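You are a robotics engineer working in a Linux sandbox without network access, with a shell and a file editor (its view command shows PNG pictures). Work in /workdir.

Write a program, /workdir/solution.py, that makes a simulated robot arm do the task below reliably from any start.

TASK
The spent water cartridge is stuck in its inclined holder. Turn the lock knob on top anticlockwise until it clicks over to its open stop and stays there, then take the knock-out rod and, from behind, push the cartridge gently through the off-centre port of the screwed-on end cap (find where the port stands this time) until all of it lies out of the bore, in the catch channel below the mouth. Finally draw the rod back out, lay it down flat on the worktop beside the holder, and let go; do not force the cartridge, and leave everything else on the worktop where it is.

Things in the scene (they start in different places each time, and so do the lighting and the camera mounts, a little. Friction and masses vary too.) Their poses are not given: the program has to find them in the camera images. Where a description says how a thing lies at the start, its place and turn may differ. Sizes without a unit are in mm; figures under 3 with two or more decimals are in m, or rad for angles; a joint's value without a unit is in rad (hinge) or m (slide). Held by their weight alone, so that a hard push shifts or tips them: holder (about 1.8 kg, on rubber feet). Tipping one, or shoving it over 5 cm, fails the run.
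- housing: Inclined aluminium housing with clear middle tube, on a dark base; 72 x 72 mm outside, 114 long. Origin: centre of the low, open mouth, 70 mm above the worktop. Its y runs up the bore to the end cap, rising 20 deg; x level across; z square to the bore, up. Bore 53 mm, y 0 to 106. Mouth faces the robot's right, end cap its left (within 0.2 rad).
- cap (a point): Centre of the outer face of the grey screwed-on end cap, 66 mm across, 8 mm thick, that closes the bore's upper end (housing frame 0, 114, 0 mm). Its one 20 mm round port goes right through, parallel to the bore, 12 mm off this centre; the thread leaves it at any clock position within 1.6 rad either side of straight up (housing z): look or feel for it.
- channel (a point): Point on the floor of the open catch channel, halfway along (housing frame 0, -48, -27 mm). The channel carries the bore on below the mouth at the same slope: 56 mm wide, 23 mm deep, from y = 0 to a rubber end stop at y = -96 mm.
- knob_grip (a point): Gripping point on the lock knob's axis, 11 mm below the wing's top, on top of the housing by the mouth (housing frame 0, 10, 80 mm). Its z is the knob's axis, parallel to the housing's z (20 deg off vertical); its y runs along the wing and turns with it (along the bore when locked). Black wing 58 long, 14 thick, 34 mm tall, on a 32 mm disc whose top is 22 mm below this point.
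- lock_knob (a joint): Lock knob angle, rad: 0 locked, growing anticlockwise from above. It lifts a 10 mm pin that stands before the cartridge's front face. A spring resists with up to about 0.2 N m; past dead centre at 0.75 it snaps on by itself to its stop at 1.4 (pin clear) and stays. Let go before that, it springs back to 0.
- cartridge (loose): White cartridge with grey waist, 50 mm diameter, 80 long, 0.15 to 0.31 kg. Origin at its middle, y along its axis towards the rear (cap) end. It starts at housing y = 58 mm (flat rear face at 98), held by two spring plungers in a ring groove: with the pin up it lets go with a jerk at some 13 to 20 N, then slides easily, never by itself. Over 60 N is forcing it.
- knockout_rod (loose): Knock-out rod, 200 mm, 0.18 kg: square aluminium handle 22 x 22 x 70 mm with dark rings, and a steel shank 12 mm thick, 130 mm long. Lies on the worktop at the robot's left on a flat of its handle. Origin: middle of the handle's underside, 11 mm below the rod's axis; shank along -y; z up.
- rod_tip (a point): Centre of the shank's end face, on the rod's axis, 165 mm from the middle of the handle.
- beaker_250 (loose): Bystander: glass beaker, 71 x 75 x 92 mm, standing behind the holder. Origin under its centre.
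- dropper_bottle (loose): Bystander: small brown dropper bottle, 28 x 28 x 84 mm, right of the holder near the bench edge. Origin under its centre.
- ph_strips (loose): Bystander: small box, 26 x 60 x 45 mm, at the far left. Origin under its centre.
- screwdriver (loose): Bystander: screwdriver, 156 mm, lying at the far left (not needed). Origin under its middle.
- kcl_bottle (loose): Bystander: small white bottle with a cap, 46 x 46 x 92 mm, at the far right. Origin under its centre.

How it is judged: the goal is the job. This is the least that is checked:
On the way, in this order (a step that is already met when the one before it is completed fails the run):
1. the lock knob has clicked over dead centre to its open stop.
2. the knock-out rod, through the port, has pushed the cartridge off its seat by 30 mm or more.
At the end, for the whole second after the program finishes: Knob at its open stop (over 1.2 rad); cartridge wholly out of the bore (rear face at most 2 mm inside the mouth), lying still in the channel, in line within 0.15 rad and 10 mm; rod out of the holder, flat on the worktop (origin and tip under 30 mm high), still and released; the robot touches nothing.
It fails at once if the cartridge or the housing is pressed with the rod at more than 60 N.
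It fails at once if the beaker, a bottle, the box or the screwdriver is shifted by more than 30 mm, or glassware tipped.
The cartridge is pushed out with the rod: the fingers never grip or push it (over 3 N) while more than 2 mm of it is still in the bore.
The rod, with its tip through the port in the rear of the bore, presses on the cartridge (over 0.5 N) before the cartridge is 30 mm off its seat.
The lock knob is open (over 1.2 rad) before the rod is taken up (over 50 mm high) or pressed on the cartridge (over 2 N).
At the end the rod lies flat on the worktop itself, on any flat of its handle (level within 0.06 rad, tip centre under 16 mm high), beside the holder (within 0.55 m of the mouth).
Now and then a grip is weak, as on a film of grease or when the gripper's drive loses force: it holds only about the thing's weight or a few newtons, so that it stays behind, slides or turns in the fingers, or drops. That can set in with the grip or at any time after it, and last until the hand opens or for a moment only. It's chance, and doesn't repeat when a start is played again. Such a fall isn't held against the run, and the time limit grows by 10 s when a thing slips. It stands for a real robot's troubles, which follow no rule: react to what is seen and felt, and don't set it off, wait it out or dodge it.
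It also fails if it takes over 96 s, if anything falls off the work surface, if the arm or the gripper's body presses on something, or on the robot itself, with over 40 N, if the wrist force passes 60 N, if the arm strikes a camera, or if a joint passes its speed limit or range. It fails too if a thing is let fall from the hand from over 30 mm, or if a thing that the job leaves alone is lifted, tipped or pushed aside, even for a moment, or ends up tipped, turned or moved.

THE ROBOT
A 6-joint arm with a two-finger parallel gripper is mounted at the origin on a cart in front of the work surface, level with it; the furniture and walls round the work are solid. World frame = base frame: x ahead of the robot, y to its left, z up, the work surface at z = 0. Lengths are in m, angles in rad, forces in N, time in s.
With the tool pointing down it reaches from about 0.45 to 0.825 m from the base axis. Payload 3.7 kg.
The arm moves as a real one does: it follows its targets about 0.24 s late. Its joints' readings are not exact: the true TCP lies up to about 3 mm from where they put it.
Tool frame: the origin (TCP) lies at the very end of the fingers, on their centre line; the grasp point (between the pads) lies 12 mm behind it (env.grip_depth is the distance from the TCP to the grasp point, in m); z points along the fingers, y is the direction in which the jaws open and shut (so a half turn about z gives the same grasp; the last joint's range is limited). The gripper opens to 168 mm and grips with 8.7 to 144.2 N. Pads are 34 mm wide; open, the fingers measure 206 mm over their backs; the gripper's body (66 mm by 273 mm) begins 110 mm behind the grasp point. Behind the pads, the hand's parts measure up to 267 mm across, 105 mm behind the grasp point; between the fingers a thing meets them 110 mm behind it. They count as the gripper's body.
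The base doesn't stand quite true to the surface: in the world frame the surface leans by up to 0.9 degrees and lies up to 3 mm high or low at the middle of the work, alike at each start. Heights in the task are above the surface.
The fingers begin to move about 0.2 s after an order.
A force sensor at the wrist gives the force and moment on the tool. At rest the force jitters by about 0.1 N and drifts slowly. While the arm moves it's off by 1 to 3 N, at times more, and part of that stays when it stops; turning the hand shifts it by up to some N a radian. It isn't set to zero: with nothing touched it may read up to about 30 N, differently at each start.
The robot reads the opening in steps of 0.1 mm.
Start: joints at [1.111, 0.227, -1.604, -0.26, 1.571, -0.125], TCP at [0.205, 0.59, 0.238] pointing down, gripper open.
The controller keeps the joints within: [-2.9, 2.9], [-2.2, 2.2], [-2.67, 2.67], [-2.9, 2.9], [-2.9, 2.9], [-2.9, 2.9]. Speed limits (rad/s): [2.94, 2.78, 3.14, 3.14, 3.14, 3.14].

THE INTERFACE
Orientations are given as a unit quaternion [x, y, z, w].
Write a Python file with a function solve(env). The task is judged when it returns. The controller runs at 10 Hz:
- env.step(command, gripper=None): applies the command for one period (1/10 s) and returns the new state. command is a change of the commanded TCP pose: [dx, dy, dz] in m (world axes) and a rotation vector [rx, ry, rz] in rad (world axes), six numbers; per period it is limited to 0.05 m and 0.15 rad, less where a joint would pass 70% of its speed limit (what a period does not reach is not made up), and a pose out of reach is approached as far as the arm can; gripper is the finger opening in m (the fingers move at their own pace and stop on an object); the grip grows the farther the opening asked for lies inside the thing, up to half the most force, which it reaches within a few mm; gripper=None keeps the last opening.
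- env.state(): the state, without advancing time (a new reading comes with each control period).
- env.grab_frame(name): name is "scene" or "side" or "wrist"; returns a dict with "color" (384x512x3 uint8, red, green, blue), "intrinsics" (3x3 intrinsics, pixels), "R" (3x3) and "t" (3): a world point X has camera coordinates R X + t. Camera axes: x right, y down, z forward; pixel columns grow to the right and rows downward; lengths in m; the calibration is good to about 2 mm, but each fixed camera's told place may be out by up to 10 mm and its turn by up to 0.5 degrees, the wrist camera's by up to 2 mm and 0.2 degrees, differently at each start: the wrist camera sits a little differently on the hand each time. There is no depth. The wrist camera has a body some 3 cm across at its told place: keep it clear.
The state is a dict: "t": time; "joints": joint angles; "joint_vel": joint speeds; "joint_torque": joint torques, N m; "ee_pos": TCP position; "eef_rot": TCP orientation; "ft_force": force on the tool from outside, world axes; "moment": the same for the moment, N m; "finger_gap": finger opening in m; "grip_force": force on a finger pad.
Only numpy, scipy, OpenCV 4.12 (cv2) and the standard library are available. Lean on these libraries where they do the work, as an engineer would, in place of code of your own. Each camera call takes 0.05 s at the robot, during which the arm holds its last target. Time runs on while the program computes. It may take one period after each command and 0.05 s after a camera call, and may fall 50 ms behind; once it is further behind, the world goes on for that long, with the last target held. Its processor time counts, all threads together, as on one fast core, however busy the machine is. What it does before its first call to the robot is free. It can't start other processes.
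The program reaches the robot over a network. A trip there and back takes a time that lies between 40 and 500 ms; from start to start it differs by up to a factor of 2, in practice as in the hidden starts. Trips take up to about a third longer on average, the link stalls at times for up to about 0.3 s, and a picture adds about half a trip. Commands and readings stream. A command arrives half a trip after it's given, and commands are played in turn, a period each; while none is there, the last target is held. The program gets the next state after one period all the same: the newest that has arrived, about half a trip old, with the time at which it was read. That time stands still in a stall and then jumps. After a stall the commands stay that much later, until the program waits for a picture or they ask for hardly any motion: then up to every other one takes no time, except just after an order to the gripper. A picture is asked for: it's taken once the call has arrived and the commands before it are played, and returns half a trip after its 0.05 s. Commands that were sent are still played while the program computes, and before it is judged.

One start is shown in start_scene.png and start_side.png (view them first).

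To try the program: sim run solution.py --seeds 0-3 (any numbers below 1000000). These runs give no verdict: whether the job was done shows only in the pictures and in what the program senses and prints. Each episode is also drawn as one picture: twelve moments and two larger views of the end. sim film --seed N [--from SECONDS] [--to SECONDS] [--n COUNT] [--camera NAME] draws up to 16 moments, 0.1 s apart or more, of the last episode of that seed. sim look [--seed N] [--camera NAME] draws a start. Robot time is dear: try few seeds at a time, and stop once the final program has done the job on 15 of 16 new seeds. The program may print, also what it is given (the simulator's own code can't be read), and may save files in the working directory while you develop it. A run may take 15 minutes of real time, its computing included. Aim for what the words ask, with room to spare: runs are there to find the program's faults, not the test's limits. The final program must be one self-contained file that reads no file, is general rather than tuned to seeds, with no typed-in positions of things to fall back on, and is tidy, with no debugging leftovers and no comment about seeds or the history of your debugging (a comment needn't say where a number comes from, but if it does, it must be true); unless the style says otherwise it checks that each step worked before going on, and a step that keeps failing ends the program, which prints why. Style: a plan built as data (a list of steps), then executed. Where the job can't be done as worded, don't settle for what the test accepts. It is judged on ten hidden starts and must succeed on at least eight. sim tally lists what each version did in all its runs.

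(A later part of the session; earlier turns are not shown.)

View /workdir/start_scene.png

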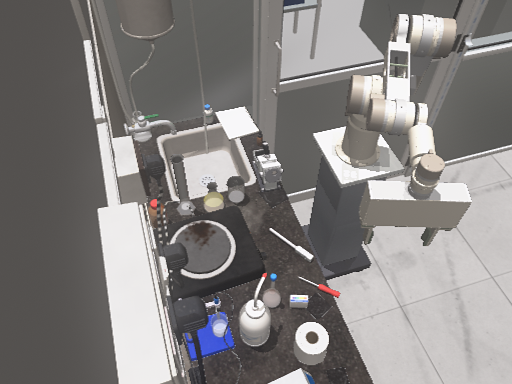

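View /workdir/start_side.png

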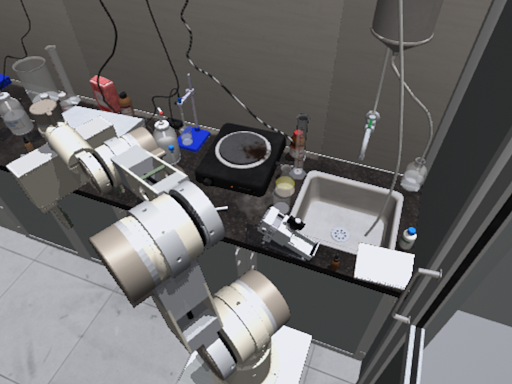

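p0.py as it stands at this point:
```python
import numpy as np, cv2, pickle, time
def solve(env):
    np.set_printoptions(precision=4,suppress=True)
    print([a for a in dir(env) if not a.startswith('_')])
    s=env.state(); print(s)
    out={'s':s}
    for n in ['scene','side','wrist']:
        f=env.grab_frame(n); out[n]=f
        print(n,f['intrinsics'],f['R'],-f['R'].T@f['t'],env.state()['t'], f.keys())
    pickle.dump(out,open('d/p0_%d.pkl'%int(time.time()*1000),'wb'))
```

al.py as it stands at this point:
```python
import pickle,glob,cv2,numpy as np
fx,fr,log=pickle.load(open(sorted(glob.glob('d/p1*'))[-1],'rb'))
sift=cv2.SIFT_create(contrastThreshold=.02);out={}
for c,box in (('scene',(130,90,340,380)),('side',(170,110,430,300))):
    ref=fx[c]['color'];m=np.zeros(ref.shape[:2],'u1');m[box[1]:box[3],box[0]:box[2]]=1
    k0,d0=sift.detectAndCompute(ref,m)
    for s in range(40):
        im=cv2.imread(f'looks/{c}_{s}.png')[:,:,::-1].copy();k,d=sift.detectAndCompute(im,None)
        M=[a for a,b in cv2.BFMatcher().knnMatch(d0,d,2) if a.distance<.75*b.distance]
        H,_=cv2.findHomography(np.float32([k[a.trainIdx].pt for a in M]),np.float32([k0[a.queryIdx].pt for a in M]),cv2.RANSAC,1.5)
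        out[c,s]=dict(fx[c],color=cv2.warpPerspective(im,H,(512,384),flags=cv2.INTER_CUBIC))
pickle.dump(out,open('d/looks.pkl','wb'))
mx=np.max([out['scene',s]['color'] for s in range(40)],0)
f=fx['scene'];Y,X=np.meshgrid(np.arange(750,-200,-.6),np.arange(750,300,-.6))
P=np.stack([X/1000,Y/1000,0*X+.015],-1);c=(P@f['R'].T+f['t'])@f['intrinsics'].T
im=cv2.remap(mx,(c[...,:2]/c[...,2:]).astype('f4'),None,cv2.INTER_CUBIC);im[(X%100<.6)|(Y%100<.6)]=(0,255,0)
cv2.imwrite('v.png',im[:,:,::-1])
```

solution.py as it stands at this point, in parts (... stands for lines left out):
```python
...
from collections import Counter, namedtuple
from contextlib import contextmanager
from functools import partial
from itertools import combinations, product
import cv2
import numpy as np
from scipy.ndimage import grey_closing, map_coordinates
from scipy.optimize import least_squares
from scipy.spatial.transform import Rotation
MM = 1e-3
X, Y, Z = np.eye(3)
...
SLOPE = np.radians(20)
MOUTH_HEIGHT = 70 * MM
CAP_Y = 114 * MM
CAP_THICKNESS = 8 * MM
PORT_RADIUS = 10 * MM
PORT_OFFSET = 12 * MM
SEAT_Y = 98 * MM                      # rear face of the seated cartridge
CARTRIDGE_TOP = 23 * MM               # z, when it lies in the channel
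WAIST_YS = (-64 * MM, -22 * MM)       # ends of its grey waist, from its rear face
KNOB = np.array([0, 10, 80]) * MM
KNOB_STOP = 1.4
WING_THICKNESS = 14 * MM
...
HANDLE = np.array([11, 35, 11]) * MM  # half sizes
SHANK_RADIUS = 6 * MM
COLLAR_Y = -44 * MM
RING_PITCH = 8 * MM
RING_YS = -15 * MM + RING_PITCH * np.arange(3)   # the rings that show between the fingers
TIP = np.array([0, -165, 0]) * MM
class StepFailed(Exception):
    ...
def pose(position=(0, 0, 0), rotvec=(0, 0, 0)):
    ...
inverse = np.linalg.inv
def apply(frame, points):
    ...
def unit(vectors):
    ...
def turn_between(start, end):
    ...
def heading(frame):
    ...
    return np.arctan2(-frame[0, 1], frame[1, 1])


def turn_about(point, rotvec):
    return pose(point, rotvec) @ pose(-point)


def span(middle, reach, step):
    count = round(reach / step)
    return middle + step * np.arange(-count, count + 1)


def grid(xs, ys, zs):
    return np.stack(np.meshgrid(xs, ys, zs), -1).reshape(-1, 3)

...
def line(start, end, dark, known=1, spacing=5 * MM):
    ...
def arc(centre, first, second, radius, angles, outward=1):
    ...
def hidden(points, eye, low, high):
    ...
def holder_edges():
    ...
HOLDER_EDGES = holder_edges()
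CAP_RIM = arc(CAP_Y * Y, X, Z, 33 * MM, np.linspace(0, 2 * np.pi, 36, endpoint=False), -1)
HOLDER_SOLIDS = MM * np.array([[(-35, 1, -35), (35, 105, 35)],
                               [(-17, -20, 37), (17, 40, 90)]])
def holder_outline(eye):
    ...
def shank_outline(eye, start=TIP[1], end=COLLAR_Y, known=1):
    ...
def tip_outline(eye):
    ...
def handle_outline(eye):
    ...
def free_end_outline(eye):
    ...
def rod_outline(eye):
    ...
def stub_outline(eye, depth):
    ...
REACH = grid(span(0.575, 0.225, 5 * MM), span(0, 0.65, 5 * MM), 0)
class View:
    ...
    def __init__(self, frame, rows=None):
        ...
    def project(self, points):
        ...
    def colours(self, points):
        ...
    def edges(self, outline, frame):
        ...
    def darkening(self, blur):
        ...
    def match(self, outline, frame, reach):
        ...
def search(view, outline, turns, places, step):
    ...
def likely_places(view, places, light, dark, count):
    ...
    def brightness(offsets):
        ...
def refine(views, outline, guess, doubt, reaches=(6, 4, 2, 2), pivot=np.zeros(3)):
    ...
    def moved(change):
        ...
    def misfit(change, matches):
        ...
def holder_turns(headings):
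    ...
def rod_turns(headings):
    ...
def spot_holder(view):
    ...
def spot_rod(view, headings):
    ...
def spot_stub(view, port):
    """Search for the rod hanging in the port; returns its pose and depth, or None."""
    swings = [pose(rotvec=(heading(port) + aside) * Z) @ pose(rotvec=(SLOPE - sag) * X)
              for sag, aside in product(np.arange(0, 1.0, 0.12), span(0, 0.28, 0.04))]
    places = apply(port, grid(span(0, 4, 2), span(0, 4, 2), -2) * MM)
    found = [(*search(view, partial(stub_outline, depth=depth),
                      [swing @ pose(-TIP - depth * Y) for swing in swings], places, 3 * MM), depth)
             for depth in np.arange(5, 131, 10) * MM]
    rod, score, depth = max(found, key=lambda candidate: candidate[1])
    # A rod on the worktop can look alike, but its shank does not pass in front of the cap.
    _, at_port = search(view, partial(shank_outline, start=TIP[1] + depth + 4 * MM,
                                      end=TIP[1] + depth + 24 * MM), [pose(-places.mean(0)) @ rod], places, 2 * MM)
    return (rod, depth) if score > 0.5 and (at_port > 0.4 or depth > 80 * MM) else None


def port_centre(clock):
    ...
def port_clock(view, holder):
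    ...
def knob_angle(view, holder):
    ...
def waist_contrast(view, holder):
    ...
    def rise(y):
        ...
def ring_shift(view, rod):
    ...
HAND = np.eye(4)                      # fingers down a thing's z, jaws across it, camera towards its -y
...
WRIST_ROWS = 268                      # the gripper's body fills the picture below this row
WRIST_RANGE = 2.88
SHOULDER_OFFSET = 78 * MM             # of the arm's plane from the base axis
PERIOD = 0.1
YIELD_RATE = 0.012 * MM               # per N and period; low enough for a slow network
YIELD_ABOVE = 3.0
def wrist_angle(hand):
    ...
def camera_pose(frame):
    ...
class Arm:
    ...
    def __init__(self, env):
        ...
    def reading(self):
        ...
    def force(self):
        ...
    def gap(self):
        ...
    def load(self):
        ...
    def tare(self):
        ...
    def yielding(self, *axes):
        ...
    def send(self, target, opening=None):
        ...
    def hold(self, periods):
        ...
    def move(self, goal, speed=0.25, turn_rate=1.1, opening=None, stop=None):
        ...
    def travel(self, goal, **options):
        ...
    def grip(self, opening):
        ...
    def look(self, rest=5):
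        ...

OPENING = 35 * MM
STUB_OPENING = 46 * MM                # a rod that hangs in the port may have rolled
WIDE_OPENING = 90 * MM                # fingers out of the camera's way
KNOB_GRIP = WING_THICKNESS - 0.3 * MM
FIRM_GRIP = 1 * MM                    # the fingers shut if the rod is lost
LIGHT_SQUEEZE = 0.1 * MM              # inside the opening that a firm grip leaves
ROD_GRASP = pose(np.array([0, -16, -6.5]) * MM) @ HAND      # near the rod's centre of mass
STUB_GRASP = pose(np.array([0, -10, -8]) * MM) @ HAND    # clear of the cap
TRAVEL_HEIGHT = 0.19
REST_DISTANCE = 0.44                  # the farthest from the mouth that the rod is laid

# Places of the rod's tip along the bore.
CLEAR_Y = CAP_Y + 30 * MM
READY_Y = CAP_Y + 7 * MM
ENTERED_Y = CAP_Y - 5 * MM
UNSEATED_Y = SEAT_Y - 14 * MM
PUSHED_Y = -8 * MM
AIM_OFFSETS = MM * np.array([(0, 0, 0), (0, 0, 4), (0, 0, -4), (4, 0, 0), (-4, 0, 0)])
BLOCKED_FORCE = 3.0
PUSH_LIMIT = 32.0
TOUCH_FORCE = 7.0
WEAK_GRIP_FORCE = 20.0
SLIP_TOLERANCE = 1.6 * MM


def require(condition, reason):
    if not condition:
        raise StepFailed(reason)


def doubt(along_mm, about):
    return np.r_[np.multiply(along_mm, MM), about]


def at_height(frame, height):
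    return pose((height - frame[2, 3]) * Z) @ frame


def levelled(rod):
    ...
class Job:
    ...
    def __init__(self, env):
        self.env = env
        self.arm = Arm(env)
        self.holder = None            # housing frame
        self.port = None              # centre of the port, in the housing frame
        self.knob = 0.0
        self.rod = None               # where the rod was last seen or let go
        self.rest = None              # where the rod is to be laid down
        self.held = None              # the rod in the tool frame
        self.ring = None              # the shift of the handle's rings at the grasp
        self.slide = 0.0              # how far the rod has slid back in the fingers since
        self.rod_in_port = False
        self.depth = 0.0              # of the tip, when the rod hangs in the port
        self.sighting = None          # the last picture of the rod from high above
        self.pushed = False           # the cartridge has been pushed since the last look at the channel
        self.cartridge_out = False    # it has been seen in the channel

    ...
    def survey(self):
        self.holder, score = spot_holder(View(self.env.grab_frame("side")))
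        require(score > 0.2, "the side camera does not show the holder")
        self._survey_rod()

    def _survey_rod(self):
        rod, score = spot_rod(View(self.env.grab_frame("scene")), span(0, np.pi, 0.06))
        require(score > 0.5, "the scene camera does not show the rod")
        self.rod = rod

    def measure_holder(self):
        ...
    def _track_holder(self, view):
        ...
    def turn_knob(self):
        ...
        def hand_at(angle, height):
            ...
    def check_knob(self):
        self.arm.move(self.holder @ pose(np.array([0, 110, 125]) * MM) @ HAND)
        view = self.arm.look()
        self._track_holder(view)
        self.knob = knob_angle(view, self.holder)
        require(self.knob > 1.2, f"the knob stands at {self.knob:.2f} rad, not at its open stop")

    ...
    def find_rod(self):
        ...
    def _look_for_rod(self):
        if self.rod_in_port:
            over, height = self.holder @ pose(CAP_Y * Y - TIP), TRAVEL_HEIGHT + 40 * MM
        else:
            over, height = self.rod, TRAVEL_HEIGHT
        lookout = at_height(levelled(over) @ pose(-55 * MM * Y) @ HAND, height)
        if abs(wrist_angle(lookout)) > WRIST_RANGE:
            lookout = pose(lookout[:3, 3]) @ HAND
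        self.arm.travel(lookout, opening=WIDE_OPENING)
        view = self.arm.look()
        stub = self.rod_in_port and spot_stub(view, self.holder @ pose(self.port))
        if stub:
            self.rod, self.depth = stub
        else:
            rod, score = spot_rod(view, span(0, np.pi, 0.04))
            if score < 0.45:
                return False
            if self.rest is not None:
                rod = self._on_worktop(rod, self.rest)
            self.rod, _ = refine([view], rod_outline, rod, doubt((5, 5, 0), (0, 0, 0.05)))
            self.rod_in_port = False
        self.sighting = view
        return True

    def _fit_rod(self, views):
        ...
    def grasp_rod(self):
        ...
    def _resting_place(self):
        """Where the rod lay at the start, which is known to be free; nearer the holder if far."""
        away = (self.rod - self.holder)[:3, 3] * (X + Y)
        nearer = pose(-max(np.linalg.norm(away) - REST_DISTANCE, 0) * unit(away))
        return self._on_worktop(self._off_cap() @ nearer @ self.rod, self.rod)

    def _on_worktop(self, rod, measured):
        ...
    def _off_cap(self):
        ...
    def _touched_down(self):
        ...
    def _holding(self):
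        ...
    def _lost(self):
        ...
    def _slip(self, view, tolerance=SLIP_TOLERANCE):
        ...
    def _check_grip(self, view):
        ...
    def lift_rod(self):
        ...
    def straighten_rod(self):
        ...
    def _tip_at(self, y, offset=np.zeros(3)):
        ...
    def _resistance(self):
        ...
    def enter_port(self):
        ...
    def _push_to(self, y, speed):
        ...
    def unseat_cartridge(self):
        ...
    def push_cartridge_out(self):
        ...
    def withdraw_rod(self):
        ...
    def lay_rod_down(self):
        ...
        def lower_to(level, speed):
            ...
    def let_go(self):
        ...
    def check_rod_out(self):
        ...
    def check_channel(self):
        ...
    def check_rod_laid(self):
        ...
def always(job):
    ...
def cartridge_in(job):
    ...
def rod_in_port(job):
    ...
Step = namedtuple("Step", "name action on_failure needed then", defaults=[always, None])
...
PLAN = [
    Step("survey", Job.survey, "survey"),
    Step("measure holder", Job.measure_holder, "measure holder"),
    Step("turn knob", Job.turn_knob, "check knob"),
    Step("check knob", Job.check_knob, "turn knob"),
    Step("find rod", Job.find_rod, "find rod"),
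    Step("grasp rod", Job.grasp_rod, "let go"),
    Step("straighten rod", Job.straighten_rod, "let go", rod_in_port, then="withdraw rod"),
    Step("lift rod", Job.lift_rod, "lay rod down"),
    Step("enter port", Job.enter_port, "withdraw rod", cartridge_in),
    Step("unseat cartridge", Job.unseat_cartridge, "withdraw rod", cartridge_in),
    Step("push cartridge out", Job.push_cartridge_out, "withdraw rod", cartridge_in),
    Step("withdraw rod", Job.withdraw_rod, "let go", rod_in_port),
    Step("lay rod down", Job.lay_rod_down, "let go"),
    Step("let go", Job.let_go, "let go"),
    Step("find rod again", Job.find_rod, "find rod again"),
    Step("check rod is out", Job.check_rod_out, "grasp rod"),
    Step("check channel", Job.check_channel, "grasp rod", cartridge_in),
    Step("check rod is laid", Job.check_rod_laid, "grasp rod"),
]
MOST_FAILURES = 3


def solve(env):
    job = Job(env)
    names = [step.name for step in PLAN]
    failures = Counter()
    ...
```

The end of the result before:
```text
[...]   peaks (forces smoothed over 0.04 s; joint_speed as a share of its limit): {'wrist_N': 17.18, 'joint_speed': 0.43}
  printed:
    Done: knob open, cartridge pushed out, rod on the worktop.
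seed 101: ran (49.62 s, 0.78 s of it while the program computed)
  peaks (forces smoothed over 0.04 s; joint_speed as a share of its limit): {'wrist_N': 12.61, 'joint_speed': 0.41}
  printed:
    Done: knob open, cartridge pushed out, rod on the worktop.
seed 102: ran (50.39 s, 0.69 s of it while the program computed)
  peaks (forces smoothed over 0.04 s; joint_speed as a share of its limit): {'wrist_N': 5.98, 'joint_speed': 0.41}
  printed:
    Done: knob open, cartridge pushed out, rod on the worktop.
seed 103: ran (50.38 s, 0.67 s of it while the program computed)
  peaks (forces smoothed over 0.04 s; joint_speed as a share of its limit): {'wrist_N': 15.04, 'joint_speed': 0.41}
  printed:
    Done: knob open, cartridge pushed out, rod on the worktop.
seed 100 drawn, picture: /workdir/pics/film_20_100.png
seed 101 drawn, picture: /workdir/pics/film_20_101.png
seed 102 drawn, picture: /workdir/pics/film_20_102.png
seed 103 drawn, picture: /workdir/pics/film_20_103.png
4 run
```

```bash
cd /workdir; python3 - <<'E'
s=open('solution.py').read()
def rep(a,b):
    global s
    assert a in s,a
    s=s.replace(a,b)
a=s.index("    _, at_port = search(");b=s.index("    return (rod, depth) if")
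s=s[:a]+'''    port_y = TIP[1] + depth
    neck = partial(shank_outline, start=port_y + 4 * MM, end=port_y + 24 * MM)
    _, at_port = search(view, neck, [pose(-places.mean(0)) @ rod], places, 2 * MM)
'''+s[b:]
rep("@ HAND      # near","@ HAND    # near");rep("@ HAND    # clear","@ HAND     # clear")
rep("# the cartridge has been pushed since the last look at the channel","# since the last look at the channel")
rep("def doubt(along_mm, about):\n",'def doubt(along_mm, about):\n    """How far a pose may be out along and about its axes; 0 holds that part of it fixed."""\n')
rep("def span(middle, reach, step):\n",'def span(middle, reach, step):\n    """Evenly spaced values out to reach on both sides of the middle."""\n')
rep("MOST_FAILURES = 3","MOST_FAILURES = 4")
open('solution.py','w').write(s)
E
sed -n '1,/^# -* robot/p' solution.py | sed -n '1,60p;255,400p'; sim run solution.py --seeds 200-207
```

```text
"""Unlock the holder and push the spent cartridge out with the knock-out rod.

The holder and the rod are found by matching their outlines to the camera
pictures: roughly in the fixed cameras, then closely in the wrist camera.
The job is the list PLAN at the end of the file. Every step checks its result,
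and the plan says where to go on when a step fails.

Poses are 4 x 4 matrices; lengths are in m, angles in rad, forces in N.
"""
from collections import Counter, namedtuple
from contextlib import contextmanager
from functools import partial
from itertools import combinations, product

import cv2
import numpy as np
from scipy.ndimage import grey_closing, map_coordinates
from scipy.optimize import least_squares
from scipy.spatial.transform import Rotation

MM = 1e-3
X, Y, Z = np.eye(3)

# Holder, in the housing frame.
SLOPE = np.radians(20)
MOUTH_HEIGHT = 70 * MM
CAP_Y = 114 * MM
CAP_THICKNESS = 8 * MM
PORT_RADIUS = 10 * MM
PORT_OFFSET = 12 * MM
SEAT_Y = 98 * MM                      # rear face of the seated cartridge
CARTRIDGE_TOP = 23 * MM               # z, when it lies in the channel
WAIST_YS = (-64 * MM, -22 * MM)       # ends of its grey waist, from its rear face
KNOB = np.array([0, 10, 80]) * MM
KNOB_STOP = 1.4
WING_THICKNESS = 14 * MM

# Rod, in a frame on its axis at the middle of the handle, shank along -y.
HANDLE = np.array([11, 35, 11]) * MM  # half sizes
SHANK_RADIUS = 6 * MM
COLLAR_Y = -44 * MM
RING_PITCH = 8 * MM
RING_YS = -15 * MM + RING_PITCH * np.arange(3)   # the rings that show between the fingers
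TIP = np.array([0, -165, 0]) * MM


class StepFailed(Exception):
    """A step did not have the result it should have."""


# ---------------------------------------------------------------- geometry

def pose(position=(0, 0, 0), rotvec=(0, 0, 0)):
    matrix = np.eye(4)
    matrix[:3, :3] = Rotation.from_rotvec(rotvec).as_matrix()
    matrix[:3, 3] = position
    return matrix


inverse = np.linalg.inv
        good = peaks[pick] & inside
        return points[good], normals[good], found[good], good.mean()


def search(view, outline, turns, places, step):
    """The pose, of all turns at all places, whose outline suits the picture best; and how well."""
    middle = places.mean(0)
    across = unit(np.cross(middle - view.eye, Y))
    step_pixels = np.linalg.norm(view.project(middle + step * across) - view.project(middle))
    darkening = view.darkening(max(0.7, 0.6 * step_pixels))
    origins = apply(view.matrix, places).astype(np.float32)
    best, best_score = None, -np.inf
    for turn in turns:
        points, normals, known = view.edges(outline, pose(middle) @ turn)
        rays = (apply(turn, points[known]) @ view.matrix[:, :3].T).astype(np.float32)
        u, v, w = (origins[:, k, None] + rays[:, k] for k in range(3))
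        seen = cv2.remap(darkening, u / w, v / w, cv2.INTER_NEAREST)
        scores = seen.reshape(len(places), -1) @ normals[known].ravel().astype(np.float32) / len(rays)
        if scores.max() > best_score:
            best, best_score = pose(places[scores.argmax()]) @ turn, scores.max()
    return best, best_score


def likely_places(view, places, light, dark, count):
    """The places round which the given offsets fall best on light and on dark."""
    def brightness(offsets):
        pixels = view.project(places[:, None] + offsets).astype(np.float32)
        return np.log(cv2.remap(view.grey, pixels, None, cv2.INTER_LINEAR, borderValue=100) + 10).mean(1)

    return places[np.argsort(brightness(dark) - brightness(light))[:count]]


def refine(views, outline, guess, doubt, reaches=(6, 4, 2, 2), pivot=np.zeros(3)):
    """Fit an outline to the pictures; returns the pose and the share of edge points found.

    doubt is how far the guess may be out, along its own axes and about them at the pivot.
    """
    def moved(change):
        return guess @ pose(pivot) @ pose(*np.split(change * doubt, 2)) @ pose(-pivot)

    def misfit(change, matches):
        frame = moved(change)
        return np.concatenate(
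            [((view.project(apply(frame, points)) - found) * normals).sum(1)
             for view, (points, normals, found, _) in zip(views, matches)] + [0.5 * change])

    change = np.zeros(6)
    for reach in reaches:
        matches = [view.match(outline, moved(change), reach) for view in views]
        change = least_squares(misfit, change, args=(matches,), loss="soft_l1", f_scale=0.5,
                               max_nfev=8).x
    return moved(change), min(share for *_, share in matches)


def holder_turns(headings):
    return [pose(rotvec=angle * Z) @ pose(rotvec=SLOPE * X) for angle in headings]


def rod_turns(headings):
    """Rod poses with the middle of the rod's length at the origin."""
    return [pose(rotvec=angle * Z) @ pose(-(TIP + HANDLE * Y) / 2) for angle in headings]


def spot_holder(view):
    """Search the arm's reach for the holder, whose black knob stands on light blocks."""
    turn, = holder_turns([0])
    light = grid((-25, 0, 25), (-70, 84, 98), 0) * MM
    light[:, 2] = np.where(light[:, 1] > 0, 36, -20) * MM
    dark = KNOB + grid(-7, (-20, -10, 0, 10, 20), (-15, -5)) * MM
    places = likely_places(view, REACH + MOUTH_HEIGHT * Z, apply(turn, light), apply(turn, dark), 60)
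    return search(view, holder_outline, holder_turns(span(0, 0.2, 0.05)), places, 5 * MM)


def spot_rod(view, headings):
    """Search the arm's reach for the rod, lying light on the dark worktop."""
    ring = arc(np.zeros(3), X, Y, 20 * MM, np.linspace(0, 2 * np.pi, 8, endpoint=False))[:, :3]
    places = likely_places(view, REACH + HANDLE * Z, np.zeros((1, 3)), ring, 2000)
    return search(view, rod_outline, rod_turns(headings), places, 5 * MM)


def spot_stub(view, port):
    """Search for the rod hanging in the port; returns its pose and depth, or None."""
    swings = [pose(rotvec=(heading(port) + aside) * Z) @ pose(rotvec=(SLOPE - sag) * X)
              for sag, aside in product(np.arange(0, 1.0, 0.12), span(0, 0.28, 0.04))]
    places = apply(port, grid(span(0, 4, 2), span(0, 4, 2), -2) * MM)
    found = [(*search(view, partial(stub_outline, depth=depth),
                      [swing @ pose(-TIP - depth * Y) for swing in swings], places, 3 * MM), depth)
             for depth in np.arange(5, 131, 10) * MM]
    rod, score, depth = max(found, key=lambda candidate: candidate[1])
    # A rod on the worktop can look alike, but its shank does not pass in front of the cap.
    port_y = TIP[1] + depth
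    neck = partial(shank_outline, start=port_y + 4 * MM, end=port_y + 24 * MM)
    _, at_port = search(view, neck, [pose(-places.mean(0)) @ rod], places, 2 * MM)
    return (rod, depth) if score > 0.5 and (at_port > 0.4 or depth > 80 * MM) else None


def port_centre(clock):
    return np.array([PORT_OFFSET * np.sin(clock), CAP_Y, PORT_OFFSET * np.cos(clock)])


def port_clock(view, holder):
    """The port's clock angle, from where the cartridge shows through the cap; and how clearly."""
    axis = span(0, 27 * MM, 0.75 * MM)
    face = grid(axis, CAP_Y, axis)
    face = face[np.hypot(face[:, 0], face[:, 2]) < 27 * MM]
    colours = view.colours(apply(holder, face))
    contrast = np.linalg.norm(colours - np.median(colours, axis=0), axis=1)
    contrast = np.minimum(contrast, np.percentile(contrast, 93))
    rays = face - apply(inverse(holder), view.eye)
    back = face - CAP_THICKNESS * (rays / rays[:, 1:2] - Y)
    clocks = span(0, 1.7, 0.02)
    scores = []
    for clock in clocks:
        centre = port_centre(clock)
        radius = np.maximum(np.linalg.norm(face - centre, axis=1), np.linalg.norm(back - centre, axis=1))
        through = np.clip((PORT_RADIUS - radius) / (2 * MM) + 0.5, 0, 1)
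        scores.append(np.corrcoef(through, contrast)[0, 1])
    return clocks[np.argmax(scores)], max(scores)


def knob_angle(view, holder):
    """The angle at which both ends of the wing's top fall on black."""
    ends = np.r_[span(-22, 5, 1), span(22, 5, 1)]
    top = grid(span(0, 5, 1), ends, 10) * MM
    angles = span(KNOB_STOP / 2, 1.0, 0.02)
    light = [np.log(view.colours(apply(holder @ pose(KNOB, angle * Z), top)) + 10).mean()
             for angle in angles]
    return angles[np.argmin(light)]


def waist_contrast(view, holder):
    """How clearly the cartridge's grey waist shows where it is when all of it is out of the bore."""
    ys = np.arange(-96, 0, 0.5) * MM
    points = grid(span(0, 8 * MM, MM), ys, CARTRIDGE_TOP)
    light = np.log(view.colours(apply(holder, points)).reshape(len(ys), -1).mean(1) + 1)

    def rise(y):
        return np.interp(y + 3 * MM, ys, light) - np.interp(y - 3 * MM, ys, light)

    rear_faces = np.arange(-19, 0, 0.5) * MM
    front, back = (rear_faces + y for y in WAIST_YS)
    return np.max(np.minimum(rise(back), 0.25) + np.minimum(-rise(front), 0.25))


def ring_shift(view, rod):
    """How far back of their places the handle's dark rings show; infinite if they are far off."""
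seed 200: ran (51.37 s, 0.85 s of it while the program computed)
  peaks (forces smoothed over 0.04 s; joint_speed as a share of its limit): {'wrist_N': 13.58, 'joint_speed': 0.41}
  printed:
    Done: knob open, cartridge pushed out, rod on the worktop.
seed 201: ran (51.61 s, 0.65 s of it while the program computed)
  peaks (forces smoothed over 0.04 s; joint_speed as a share of its limit): {'wrist_N': 13.42, 'joint_speed': 0.41}
  printed:
    Done: knob open, cartridge pushed out, rod on the worktop.
seed 202: ran (49.55 s, 0.92 s of it while the program computed)
  peaks (forces smoothed over 0.04 s; joint_speed as a share of its limit): {'wrist_N': 14.99, 'joint_speed': 0.45}
  printed:
    Done: knob open, cartridge pushed out, rod on the worktop.
seed 203: ran (49.88 s, 0.78 s of it while the program computed)
  peaks (forces smoothed over 0.04 s; joint_speed as a share of its limit): {'wrist_N': 10.76, 'joint_speed': 0.41}
  printed:
    Done: knob open, cartridge pushed out, rod on the worktop.
seed 204: ran (49.41 s, 1.11 s of it while the program computed)
  peaks (forces smoothed over 0.04 s; joint_speed as a share of its limit): {'wrist_N': 12.59, 'joint_speed': 0.46}
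  printed:
    Done: knob open, cartridge pushed out, rod on the worktop.
seed 205: ran (2.5 s, 0.06 s of it while the program computed)
  peaks (forces smoothed over 0.04 s; joint_speed as a share of its limit): {'wrist_N': 0.04, 'joint_speed': 0.0}
  printed:
    'survey' failed: the side camera does not show the holder; going on with 'survey'.
    'survey' failed: the side camera does not show the holder; going on with 'survey'.
    'survey' failed: the side camera does not show the holder; going on with 'survey'.
    Giving up: 'survey' keeps failing: the side camera does not show the holder.
seed 206: ran (49.91 s, 1.12 s of it while the program computed)
  peaks (forces smoothed over 0.04 s; joint_speed as a share of its limit): {'wrist_N': 7.17, 'joint_speed': 0.41}
  printed:
    Done: knob open, cartridge pushed out, rod on the worktop.
seed 207: ran (47.87 s, 0.78 s of it while the program computed)
  peaks (forces smoothed over 0.04 s; joint_speed as a share of its limit): {'wrist_N': 13.58, 'joint_speed': 0.4}
  printed:
    Done: knob open, cartridge pushed out, rod on the worktop.
seed 200 drawn, picture: /workdir/pics/film_28_200.png
seed 201 drawn, picture: /workdir/pics/film_28_201.png
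seed 202 drawn, picture: /workdir/pics/film_28_202.png
seed 203 drawn, picture: /workdir/pics/film_28_203.png
seed 204 drawn, picture: /workdir/pics/film_28_204.png
seed 206 drawn, picture: /workdir/pics/film_28_206.png
seed 207 drawn, picture: /workdir/pics/film_28_207.png
8 run
```

```bash
cd /workdir; rm d/p0*; sim run p0.py --seeds 205 >/dev/null; python3 - <<'E'
import pickle,glob,cv2,numpy as np
from solution import *
d=pickle.load(open(glob.glob('d/p0*')[0],'rb'))
print(spot_holder(View(d['side'])))
a=cv2.resize(d['scene']['color'][110:330,170:370],None,fx=4,fy=4,interpolation=cv2.INTER_CUBIC)
b=cv2.resize(d['side']['color'][170:280,220:350],None,fx=8,fy=8,interpolation=cv2.INTER_CUBIC)
cv2.imwrite('v.png',np.hstack([a,b])[:,:,::-1])
E
```

View /workdir/v.png

```text
(array([[ 0.98006658, -0.1866881 ,  0.06794891,  0.755     ],
       [ 0.19866933,  0.92096133, -0.33520251,  0.01      ],
       [ 0.        ,  0.34202014,  0.93969262,  0.07      ],
       [ 0.        ,  0.        ,  0.        ,  1.        ]]), np.float32(0.1867896))
```

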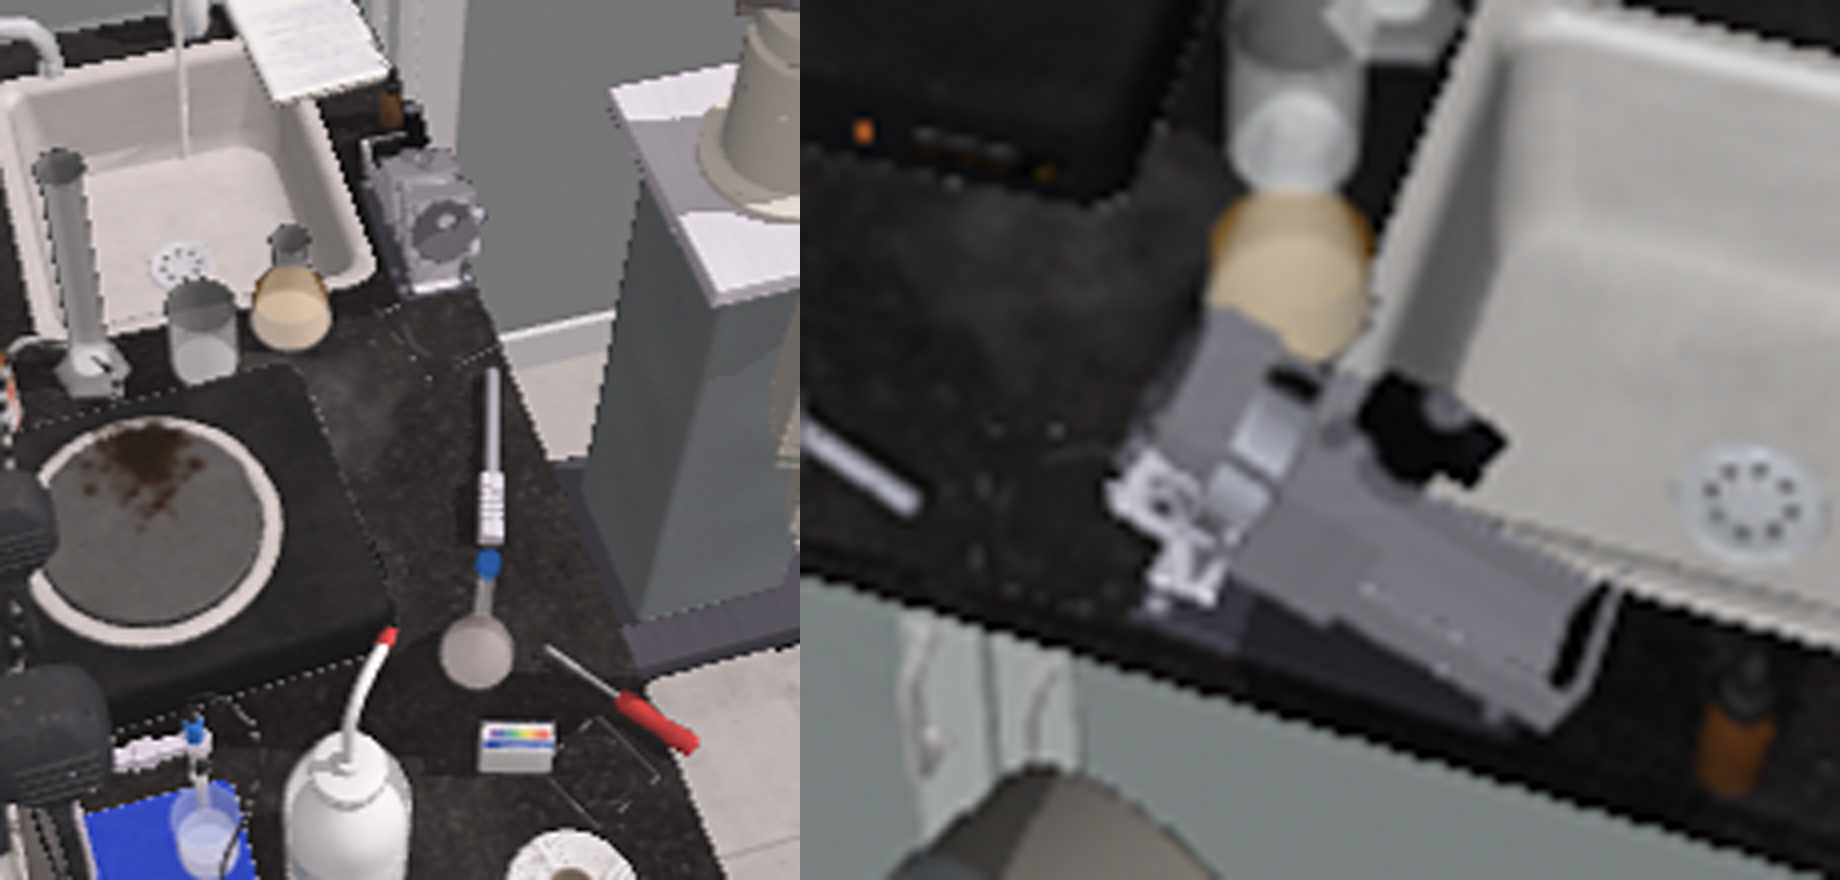

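```bash
cd /workdir; for s in $(seq 40 159); do for c in scene side; do f=$(sim look --seed $((s+1000)) --camera $c | awk '{print $2}'); mv $f looks/${c}_$s.png; done; done; sed -i 's/range(40)/range(160)/g' al.py; python3 al.py; python3 - <<'E'
s=open('solution.py').read()
def between(a,b,new):
    global s
    s=s[:s.index(a)]+new+s[s.index(b):]
between("def likely_places","def refine",'''def brightness(view, places, offsets):
    """Log brightness of the picture at every offset (columns) from every place (rows)."""
    pixels = view.project(places[:, None] + offsets).astype(np.float32)
    return np.log(cv2.remap(view.grey, pixels, None, cv2.INTER_LINEAR, borderValue=100) + 10)


''')
between("def spot_holder","def spot_stub",'''def spot_holder(view):
    """Search the arm's reach for the holder's black parts amid its metal, lit or in shadow.

    Returns the pose, and how much lighter the darkest of the metal is than the black.
    """
    metal = MM * np.vstack([grid((-24, 0, 24), (84, 98), 36),           # rear block
                            grid(-36, (10, 40), (-24, 0, 24)),          # side of the front block
                            grid(-20, (10, 40), 36),                    # its top
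                            grid((-30, 0), (-75, -50, -25), -15)])      # channel
    black = MM * np.vstack([grid(-7, (-10, 0, 10, 20, 30), (66, 78)),   # knob
                            grid((-12, 0, 12), -98, 0)])                # rubber stop

    def contrast(places, turn):
        light = np.sort(brightness(view, places, apply(turn, metal)))[:, :6]
        return light.mean(1) - brightness(view, places, apply(turn, black)).mean(1)

    places = REACH + MOUTH_HEIGHT * Z
    places = places[np.argsort(contrast(places, *holder_turns([0])))[-100:]]
    turns = holder_turns(span(0, 0.2, 0.05))
    scores = np.array([contrast(places, turn) for turn in turns])
    turn, place = np.unravel_index(scores.argmax(), scores.shape)
    return pose(places[place]) @ turns[turn], scores.max()


def spot_rod(view, headings):
    """Search the arm's reach for the rod, lying light on the dark worktop."""
    ring = arc(np.zeros(3), X, Y, 20 * MM, np.linspace(0, 2 * np.pi, 8, endpoint=False))[:, :3]
    places = REACH + HANDLE * Z
    light = brightness(view, places, np.vstack([np.zeros(3), ring]))
    places = places[np.argsort(light[:, 0] - light[:, 1:].mean(1))[-2000:]]
    return search(view, rod_outline, rod_turns(headings), places, 5 * MM)


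''')
open('solution.py','w').write(s)
E
cat > t6.py <<'E'
import pickle,glob,solution
from solution import *
np.set_printoptions(precision=3,suppress=True,linewidth=160)
L=pickle.load(open('d/looks.pkl','rb'));d=pickle.load(open(glob.glob('d/p0*')[0],'rb'));L['side',160]=d['side'];L['scene',160]=d['scene']
R0=REACH.copy();o=[]
for s in range(161):
    solution.REACH=R0;v=View(L['side',s]);w=View(L['scene',s]);T,a=spot_holder(v);R,b=spot_rod(w,span(0,np.pi,.06))
    solution.REACH=R0[np.linalg.norm(R0[:,:2]-T[:2,3],axis=1)>.04];_,a2=spot_holder(v)
    solution.REACH=R0[np.linalg.norm(R0[:,:2]-apply(R,-.065*Y)[:2],axis=1)>.12];_,b2=spot_rod(w,span(0,np.pi,.06))
    o.append([*T[:2,3],heading(T),a,a2,*R[:2,3],heading(R),b,b2,b-b2,wrist_angle(R@ROD_GRASP)])
o=np.array(o);print(np.percentile(o,[0,2,50,98,100],axis=0));print(o[160]);print(o[:10,:3])
E
python3 t6.py
```

```text
[[ 0.35  -0.65  -0.2    0.923  0.859  0.43   0.025 -0.66   0.675  0.595  0.017  1.436]
 [ 0.361 -0.65  -0.2    0.974  0.91   0.439  0.293 -0.54   0.719  0.603  0.067  1.601]
 [ 0.435  0.025 -0.1    1.582  1.405  0.493  0.388  0.     0.786  0.646  0.138  2.098]
 [ 0.523  0.48   0.2    1.967  1.63   0.548  0.481  0.54   0.83   0.679  0.203  2.575]
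 [ 0.55   0.5    0.2    2.092  1.654  0.559  0.5    0.6    0.84   0.696  0.235  2.675]]
[ 0.435  0.    -0.1    1.925  1.491  0.463  0.351 -0.36   0.793  0.622  0.171  2.426]
[[ 0.435 -0.02  -0.1  ]
 [ 0.435  0.03  -0.2  ]
 [ 0.44   0.025 -0.2  ]
 [ 0.435 -0.005 -0.05 ]
 [ 0.51   0.395 -0.   ]
 [ 0.43   0.02   0.05 ]
 [ 0.44   0.045 -0.05 ]
 [ 0.515  0.395  0.1  ]
 [ 0.385 -0.645  0.2  ]
 [ 0.46  -0.345  0.05 ]]
```

```bash
cd /workdir; python3 - <<'E'
s=open('solution.py').read()
def between(a,b,new):
    global s
    s=s[:s.index(a)]+new+s[s.index(b):]
between("def spot_holder","def spot_rod",'''def spot_holder(view):
    """Search the arm's reach for the holder's pattern of metal and dark, lit or in shadow.

    Returns the pose, and how much lighter the darkest of the metal is than the dark parts.
    """
    metal = MM * np.vstack([grid((-24, 0, 24), (84, 98), 36),           # rear block
                            grid(-36, (10, 40), (-24, 0, 24)),          # side of the front block
                            grid(-20, (10, 40), 36),                    # its top
                            grid((-30, 0), (-75, -50, -25), -15)])      # channel
    dark_parts = [MM * grid(-7, (-10, 0, 10, 20, 30), (66, 78)),        # knob
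                  MM * grid((-12, 0, 12), -98, 0),                      # rubber stop
                  MM * grid(-36, (-45, -30, -15), -48),                 # base under the channel
                  MM * grid((-20, 0), -130, 0),                         # worktop past either end
                  MM * grid((-20, 0, 20), 140, 20)]

    def contrast(places, turn):
        light = np.sort(brightness(view, places, apply(turn, metal)))[:, :6].mean(1)
        steps = [light - brightness(view, places, apply(turn, part)).mean(1) for part in dark_parts]
        return (np.mean(steps, axis=0) + np.min(steps, axis=0)) / 2

    places = REACH + MOUTH_HEIGHT * Z
    places = places[np.argsort(contrast(places, *holder_turns([0])))[-400:]]
    turns = holder_turns(span(0, 0.2, 0.05))
    scores = np.array([contrast(places, turn) for turn in turns])
    turn, place = np.unravel_index(scores.argmax(), scores.shape)
    return pose(places[place]) @ turns[turn], scores.max()


''')
open('solution.py','w').write(s)
E
cat >> t6.py <<'E'
print('margin',np.sort(o[:,3]-o[:,4])[:8],np.argsort(o[:,3]-o[:,4])[:8]);i=np.argsort(o[:,10])[:4];print(i,o[i])
cv2.imwrite('v.png',np.hstack([cv2.resize(L['scene',s]['color'][110:330,190:350,::-1],None,fx=3,fy=3) for s in i]))
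E
python3 t6.py
```

View /workdir/v.png

```text
[[ 0.425 -0.04  -0.2    0.491  0.314  0.43   0.025 -0.66   0.675  0.595  0.017  1.436]
 [ 0.43  -0.035 -0.2    0.521  0.325  0.439  0.293 -0.54   0.719  0.603  0.067  1.601]
 [ 0.44   0.025 -0.05   0.751  0.431  0.493  0.388  0.     0.786  0.646  0.138  2.098]
 [ 0.465  0.145  0.14   1.16   0.563  0.548  0.481  0.54   0.83   0.679  0.203  2.575]
 [ 0.495  0.165  0.2    1.589  0.635  0.559  0.5    0.6    0.84   0.696  0.235  2.675]]
[ 0.43   0.     0.05   1.199  0.381  0.463  0.351 -0.36   0.793  0.622  0.171  2.426]
[[ 0.43  -0.035 -0.05 ]
 [ 0.43   0.03  -0.   ]
 [ 0.435  0.01  -0.   ]
 [ 0.44  -0.005 -0.   ]
 [ 0.44  -0.02  -0.   ]
 [ 0.435  0.02   0.05 ]
 [ 0.445  0.045 -0.1  ]
 [ 0.44   0.04  -0.2  ]
 [ 0.44   0.025 -0.2  ]
 [ 0.435  0.01  -0.1  ]]
margin [0.022 0.04  0.045 0.06  0.079 0.089 0.101 0.129] [ 38  85  16 128 120 133 144  67]
[ 70  84 102  77] [[ 0.495  0.165 -0.1    0.76   0.451  0.515  0.025 -0.     0.675  0.658  0.017  1.436]
 [ 0.445  0.045 -0.2    0.774  0.401  0.535  0.46  -0.     0.72   0.669  0.051  2.151]
 [ 0.445  0.05  -0.1    0.526  0.388  0.513  0.426 -0.54   0.719  0.657  0.062  2.675]
 [ 0.44  -0.01  -0.     1.031  0.631  0.495  0.345 -0.     0.722  0.656  0.066  2.026]]
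```

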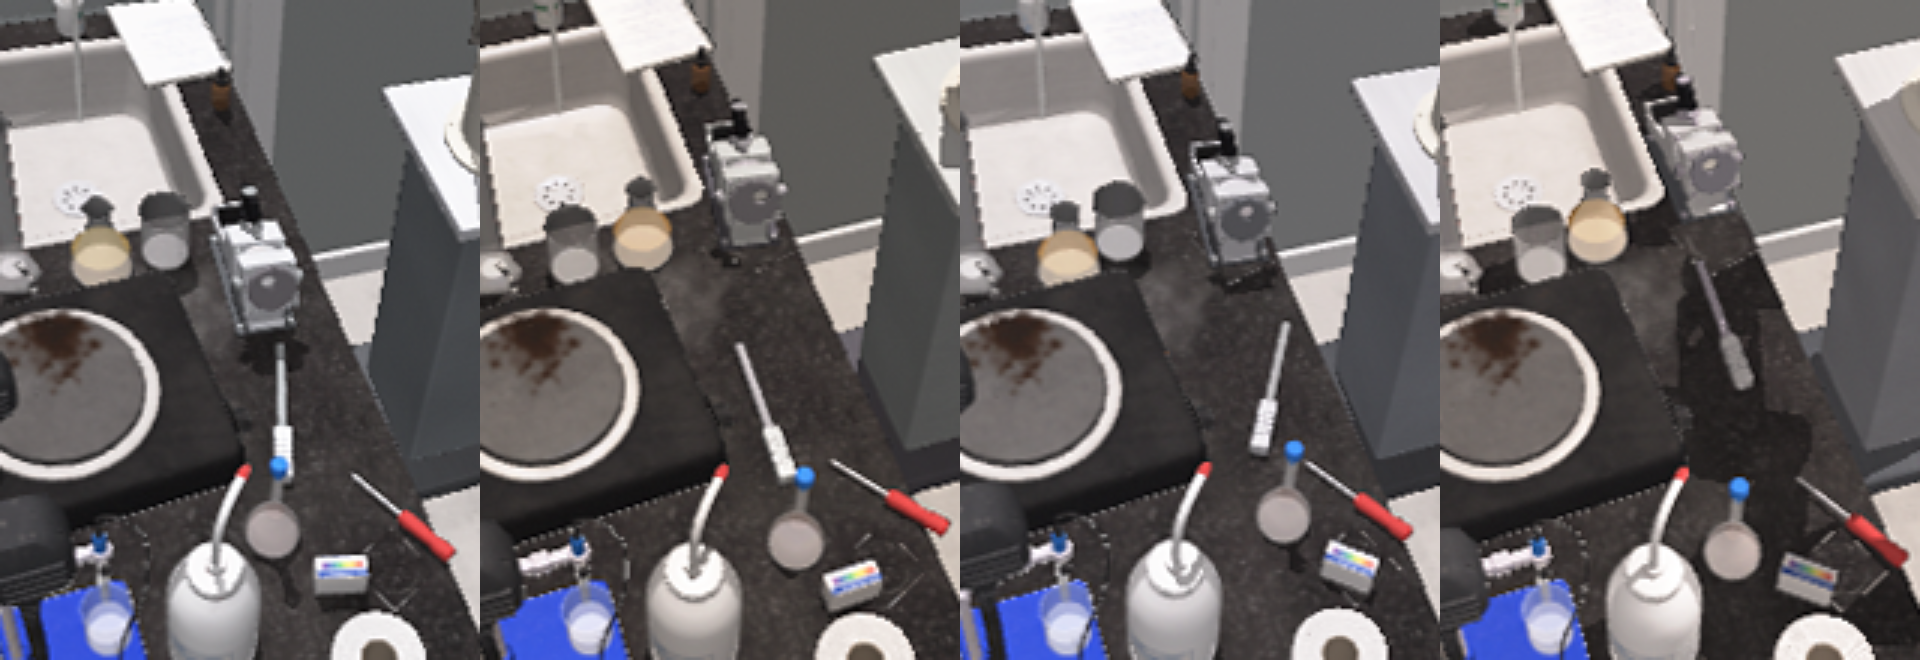

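```bash
cd /workdir; python3 - <<'E'
s=open('solution.py').read()
def rep(a,b):
    global s
    assert a in s,a
    s=s.replace(a,b)
rep('''def search(view, outline, turns, places, step):
    """The pose, of all turns at all places, whose outline suits the picture best; and how well."""
''','''def search(view, outline, turns, places, step, credit=0):
    """The pose, of all turns at all places, whose outline suits the picture best; and how well.

    credit is what other evidence adds to the score of each place.
    """
''')
rep("        if scores.max() > best_score:","        scores += credit\n        if scores.max() > best_score:")
rep('''lit or in shadow.

    Returns the pose, and how much lighter the darkest of the metal is than the dark parts.
    """''','''lit or in shadow."""''')
rep('''    scores = np.array([contrast(places, turn) for turn in turns])
    turn, place = np.unravel_index(scores.argmax(), scores.shape)
    return pose(places[place]) @ turns[turn], scores.max()
''','''    credit = np.max([contrast(places, turn) for turn in turns], axis=0)
    return search(view, holder_outline, turns, places, 5 * MM, credit)
''')
rep('''def spot_rod(view, headings):
    """Search the arm's reach for the rod, lying light on the dark worktop."""''','''def spot_rod(view, holder):
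    """Search left of the holder's mouth for the rod, lying light on the dark worktop."""''')
rep("places = REACH + HANDLE * Z","places = REACH[REACH[:, 1] > holder[1, 3] + CAP_Y / 2] + HANDLE * Z")
rep("rod_turns(headings), places, 5","rod_turns(span(0, np.pi, 0.04)), places, 5")
rep("span(0, np.pi, 0.06))","self.holder)")
rep("spot_rod(view, span(0, np.pi, 0.04))","spot_rod(view, self.holder)")
rep('score > 0.2, "the side','score > 0.55, "the side')
open('solution.py','w').write(s)
E
sed -i 's/span(0,np.pi,.06)/T/g' t6.py; echo "i=np.where((o[:,1]>.075)|(o[:,0]>.455))[0];print(i,o[i,:8])" >> t6.py; python3 t6.py
```

```text
[[ 0.425 -0.025 -0.2    0.77   0.38   0.427  0.275 -0.64   0.669  0.533  0.051  1.575]
 [ 0.43  -0.025 -0.2    0.872  0.423  0.437  0.294 -0.52   0.731  0.545  0.121  1.603]
 [ 0.44   0.03  -0.05   1.128  0.508  0.493  0.39   0.     0.799  0.618  0.183  2.11 ]
 [ 0.468  0.153  0.2    1.514  0.662  0.552  0.481  0.56   0.833  0.651  0.253  2.576]
 [ 0.495  0.165  0.2    2.02   0.76   0.558  0.5    0.64   0.845  0.662  0.262  2.659]]
[ 0.43   0.    -0.05   1.321  0.464  0.46   0.347 -0.32   0.805  0.57   0.235  2.381]
[[ 0.435 -0.02  -0.05 ]
 [ 0.43   0.03  -0.05 ]
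 [ 0.445  0.02  -0.15 ]
 [ 0.44  -0.005  0.05 ]
 [ 0.435 -0.02   0.05 ]
 [ 0.435  0.02   0.1  ]
 [ 0.44   0.045 -0.05 ]
 [ 0.44   0.04  -0.15 ]
 [ 0.44   0.025 -0.1  ]
 [ 0.44   0.025 -0.05 ]]
margin [0.206 0.299 0.34  0.341 0.343 0.356 0.375 0.387] [133 102 120  79 148  38 157 143]
[ 70  84 102  17] [[ 0.495  0.165 -0.1    1.279  0.521  0.553  0.462 -0.28   0.669  0.618  0.051  2.424]
 [ 0.445  0.045 -0.15   1.165  0.48   0.535  0.46  -0.     0.728  0.631  0.097  2.151]
 [ 0.45   0.06  -0.1    0.787  0.488  0.517  0.431 -0.52   0.729  0.624  0.105  2.659]
 [ 0.44  -0.005  0.1    1.253  0.588  0.525  0.335 -0.4    0.755  0.635  0.12   2.395]]
[ 51  52  62  70  73  90 157 159] [[ 0.46   0.145  0.2    1.392  0.448  0.477  0.419  0.44 ]
 [ 0.46   0.145  0.2    1.094  0.5    0.54   0.42  -0.   ]
 [ 0.47   0.155  0.2    1.189  0.451  0.433  0.465 -0.04 ]
 [ 0.495  0.165 -0.1    1.279  0.521  0.553  0.462 -0.28 ]
 [ 0.45   0.165  0.1    1.4    0.475  0.525  0.369  0.16 ]
 [ 0.49   0.16  -0.15   1.011  0.547  0.502  0.495  0.12 ]
 [ 0.455  0.11  -0.1    0.945  0.57   0.46   0.435 -0.   ]
 [ 0.47   0.145  0.1    1.068  0.504  0.508  0.465 -0.12 ]]
```

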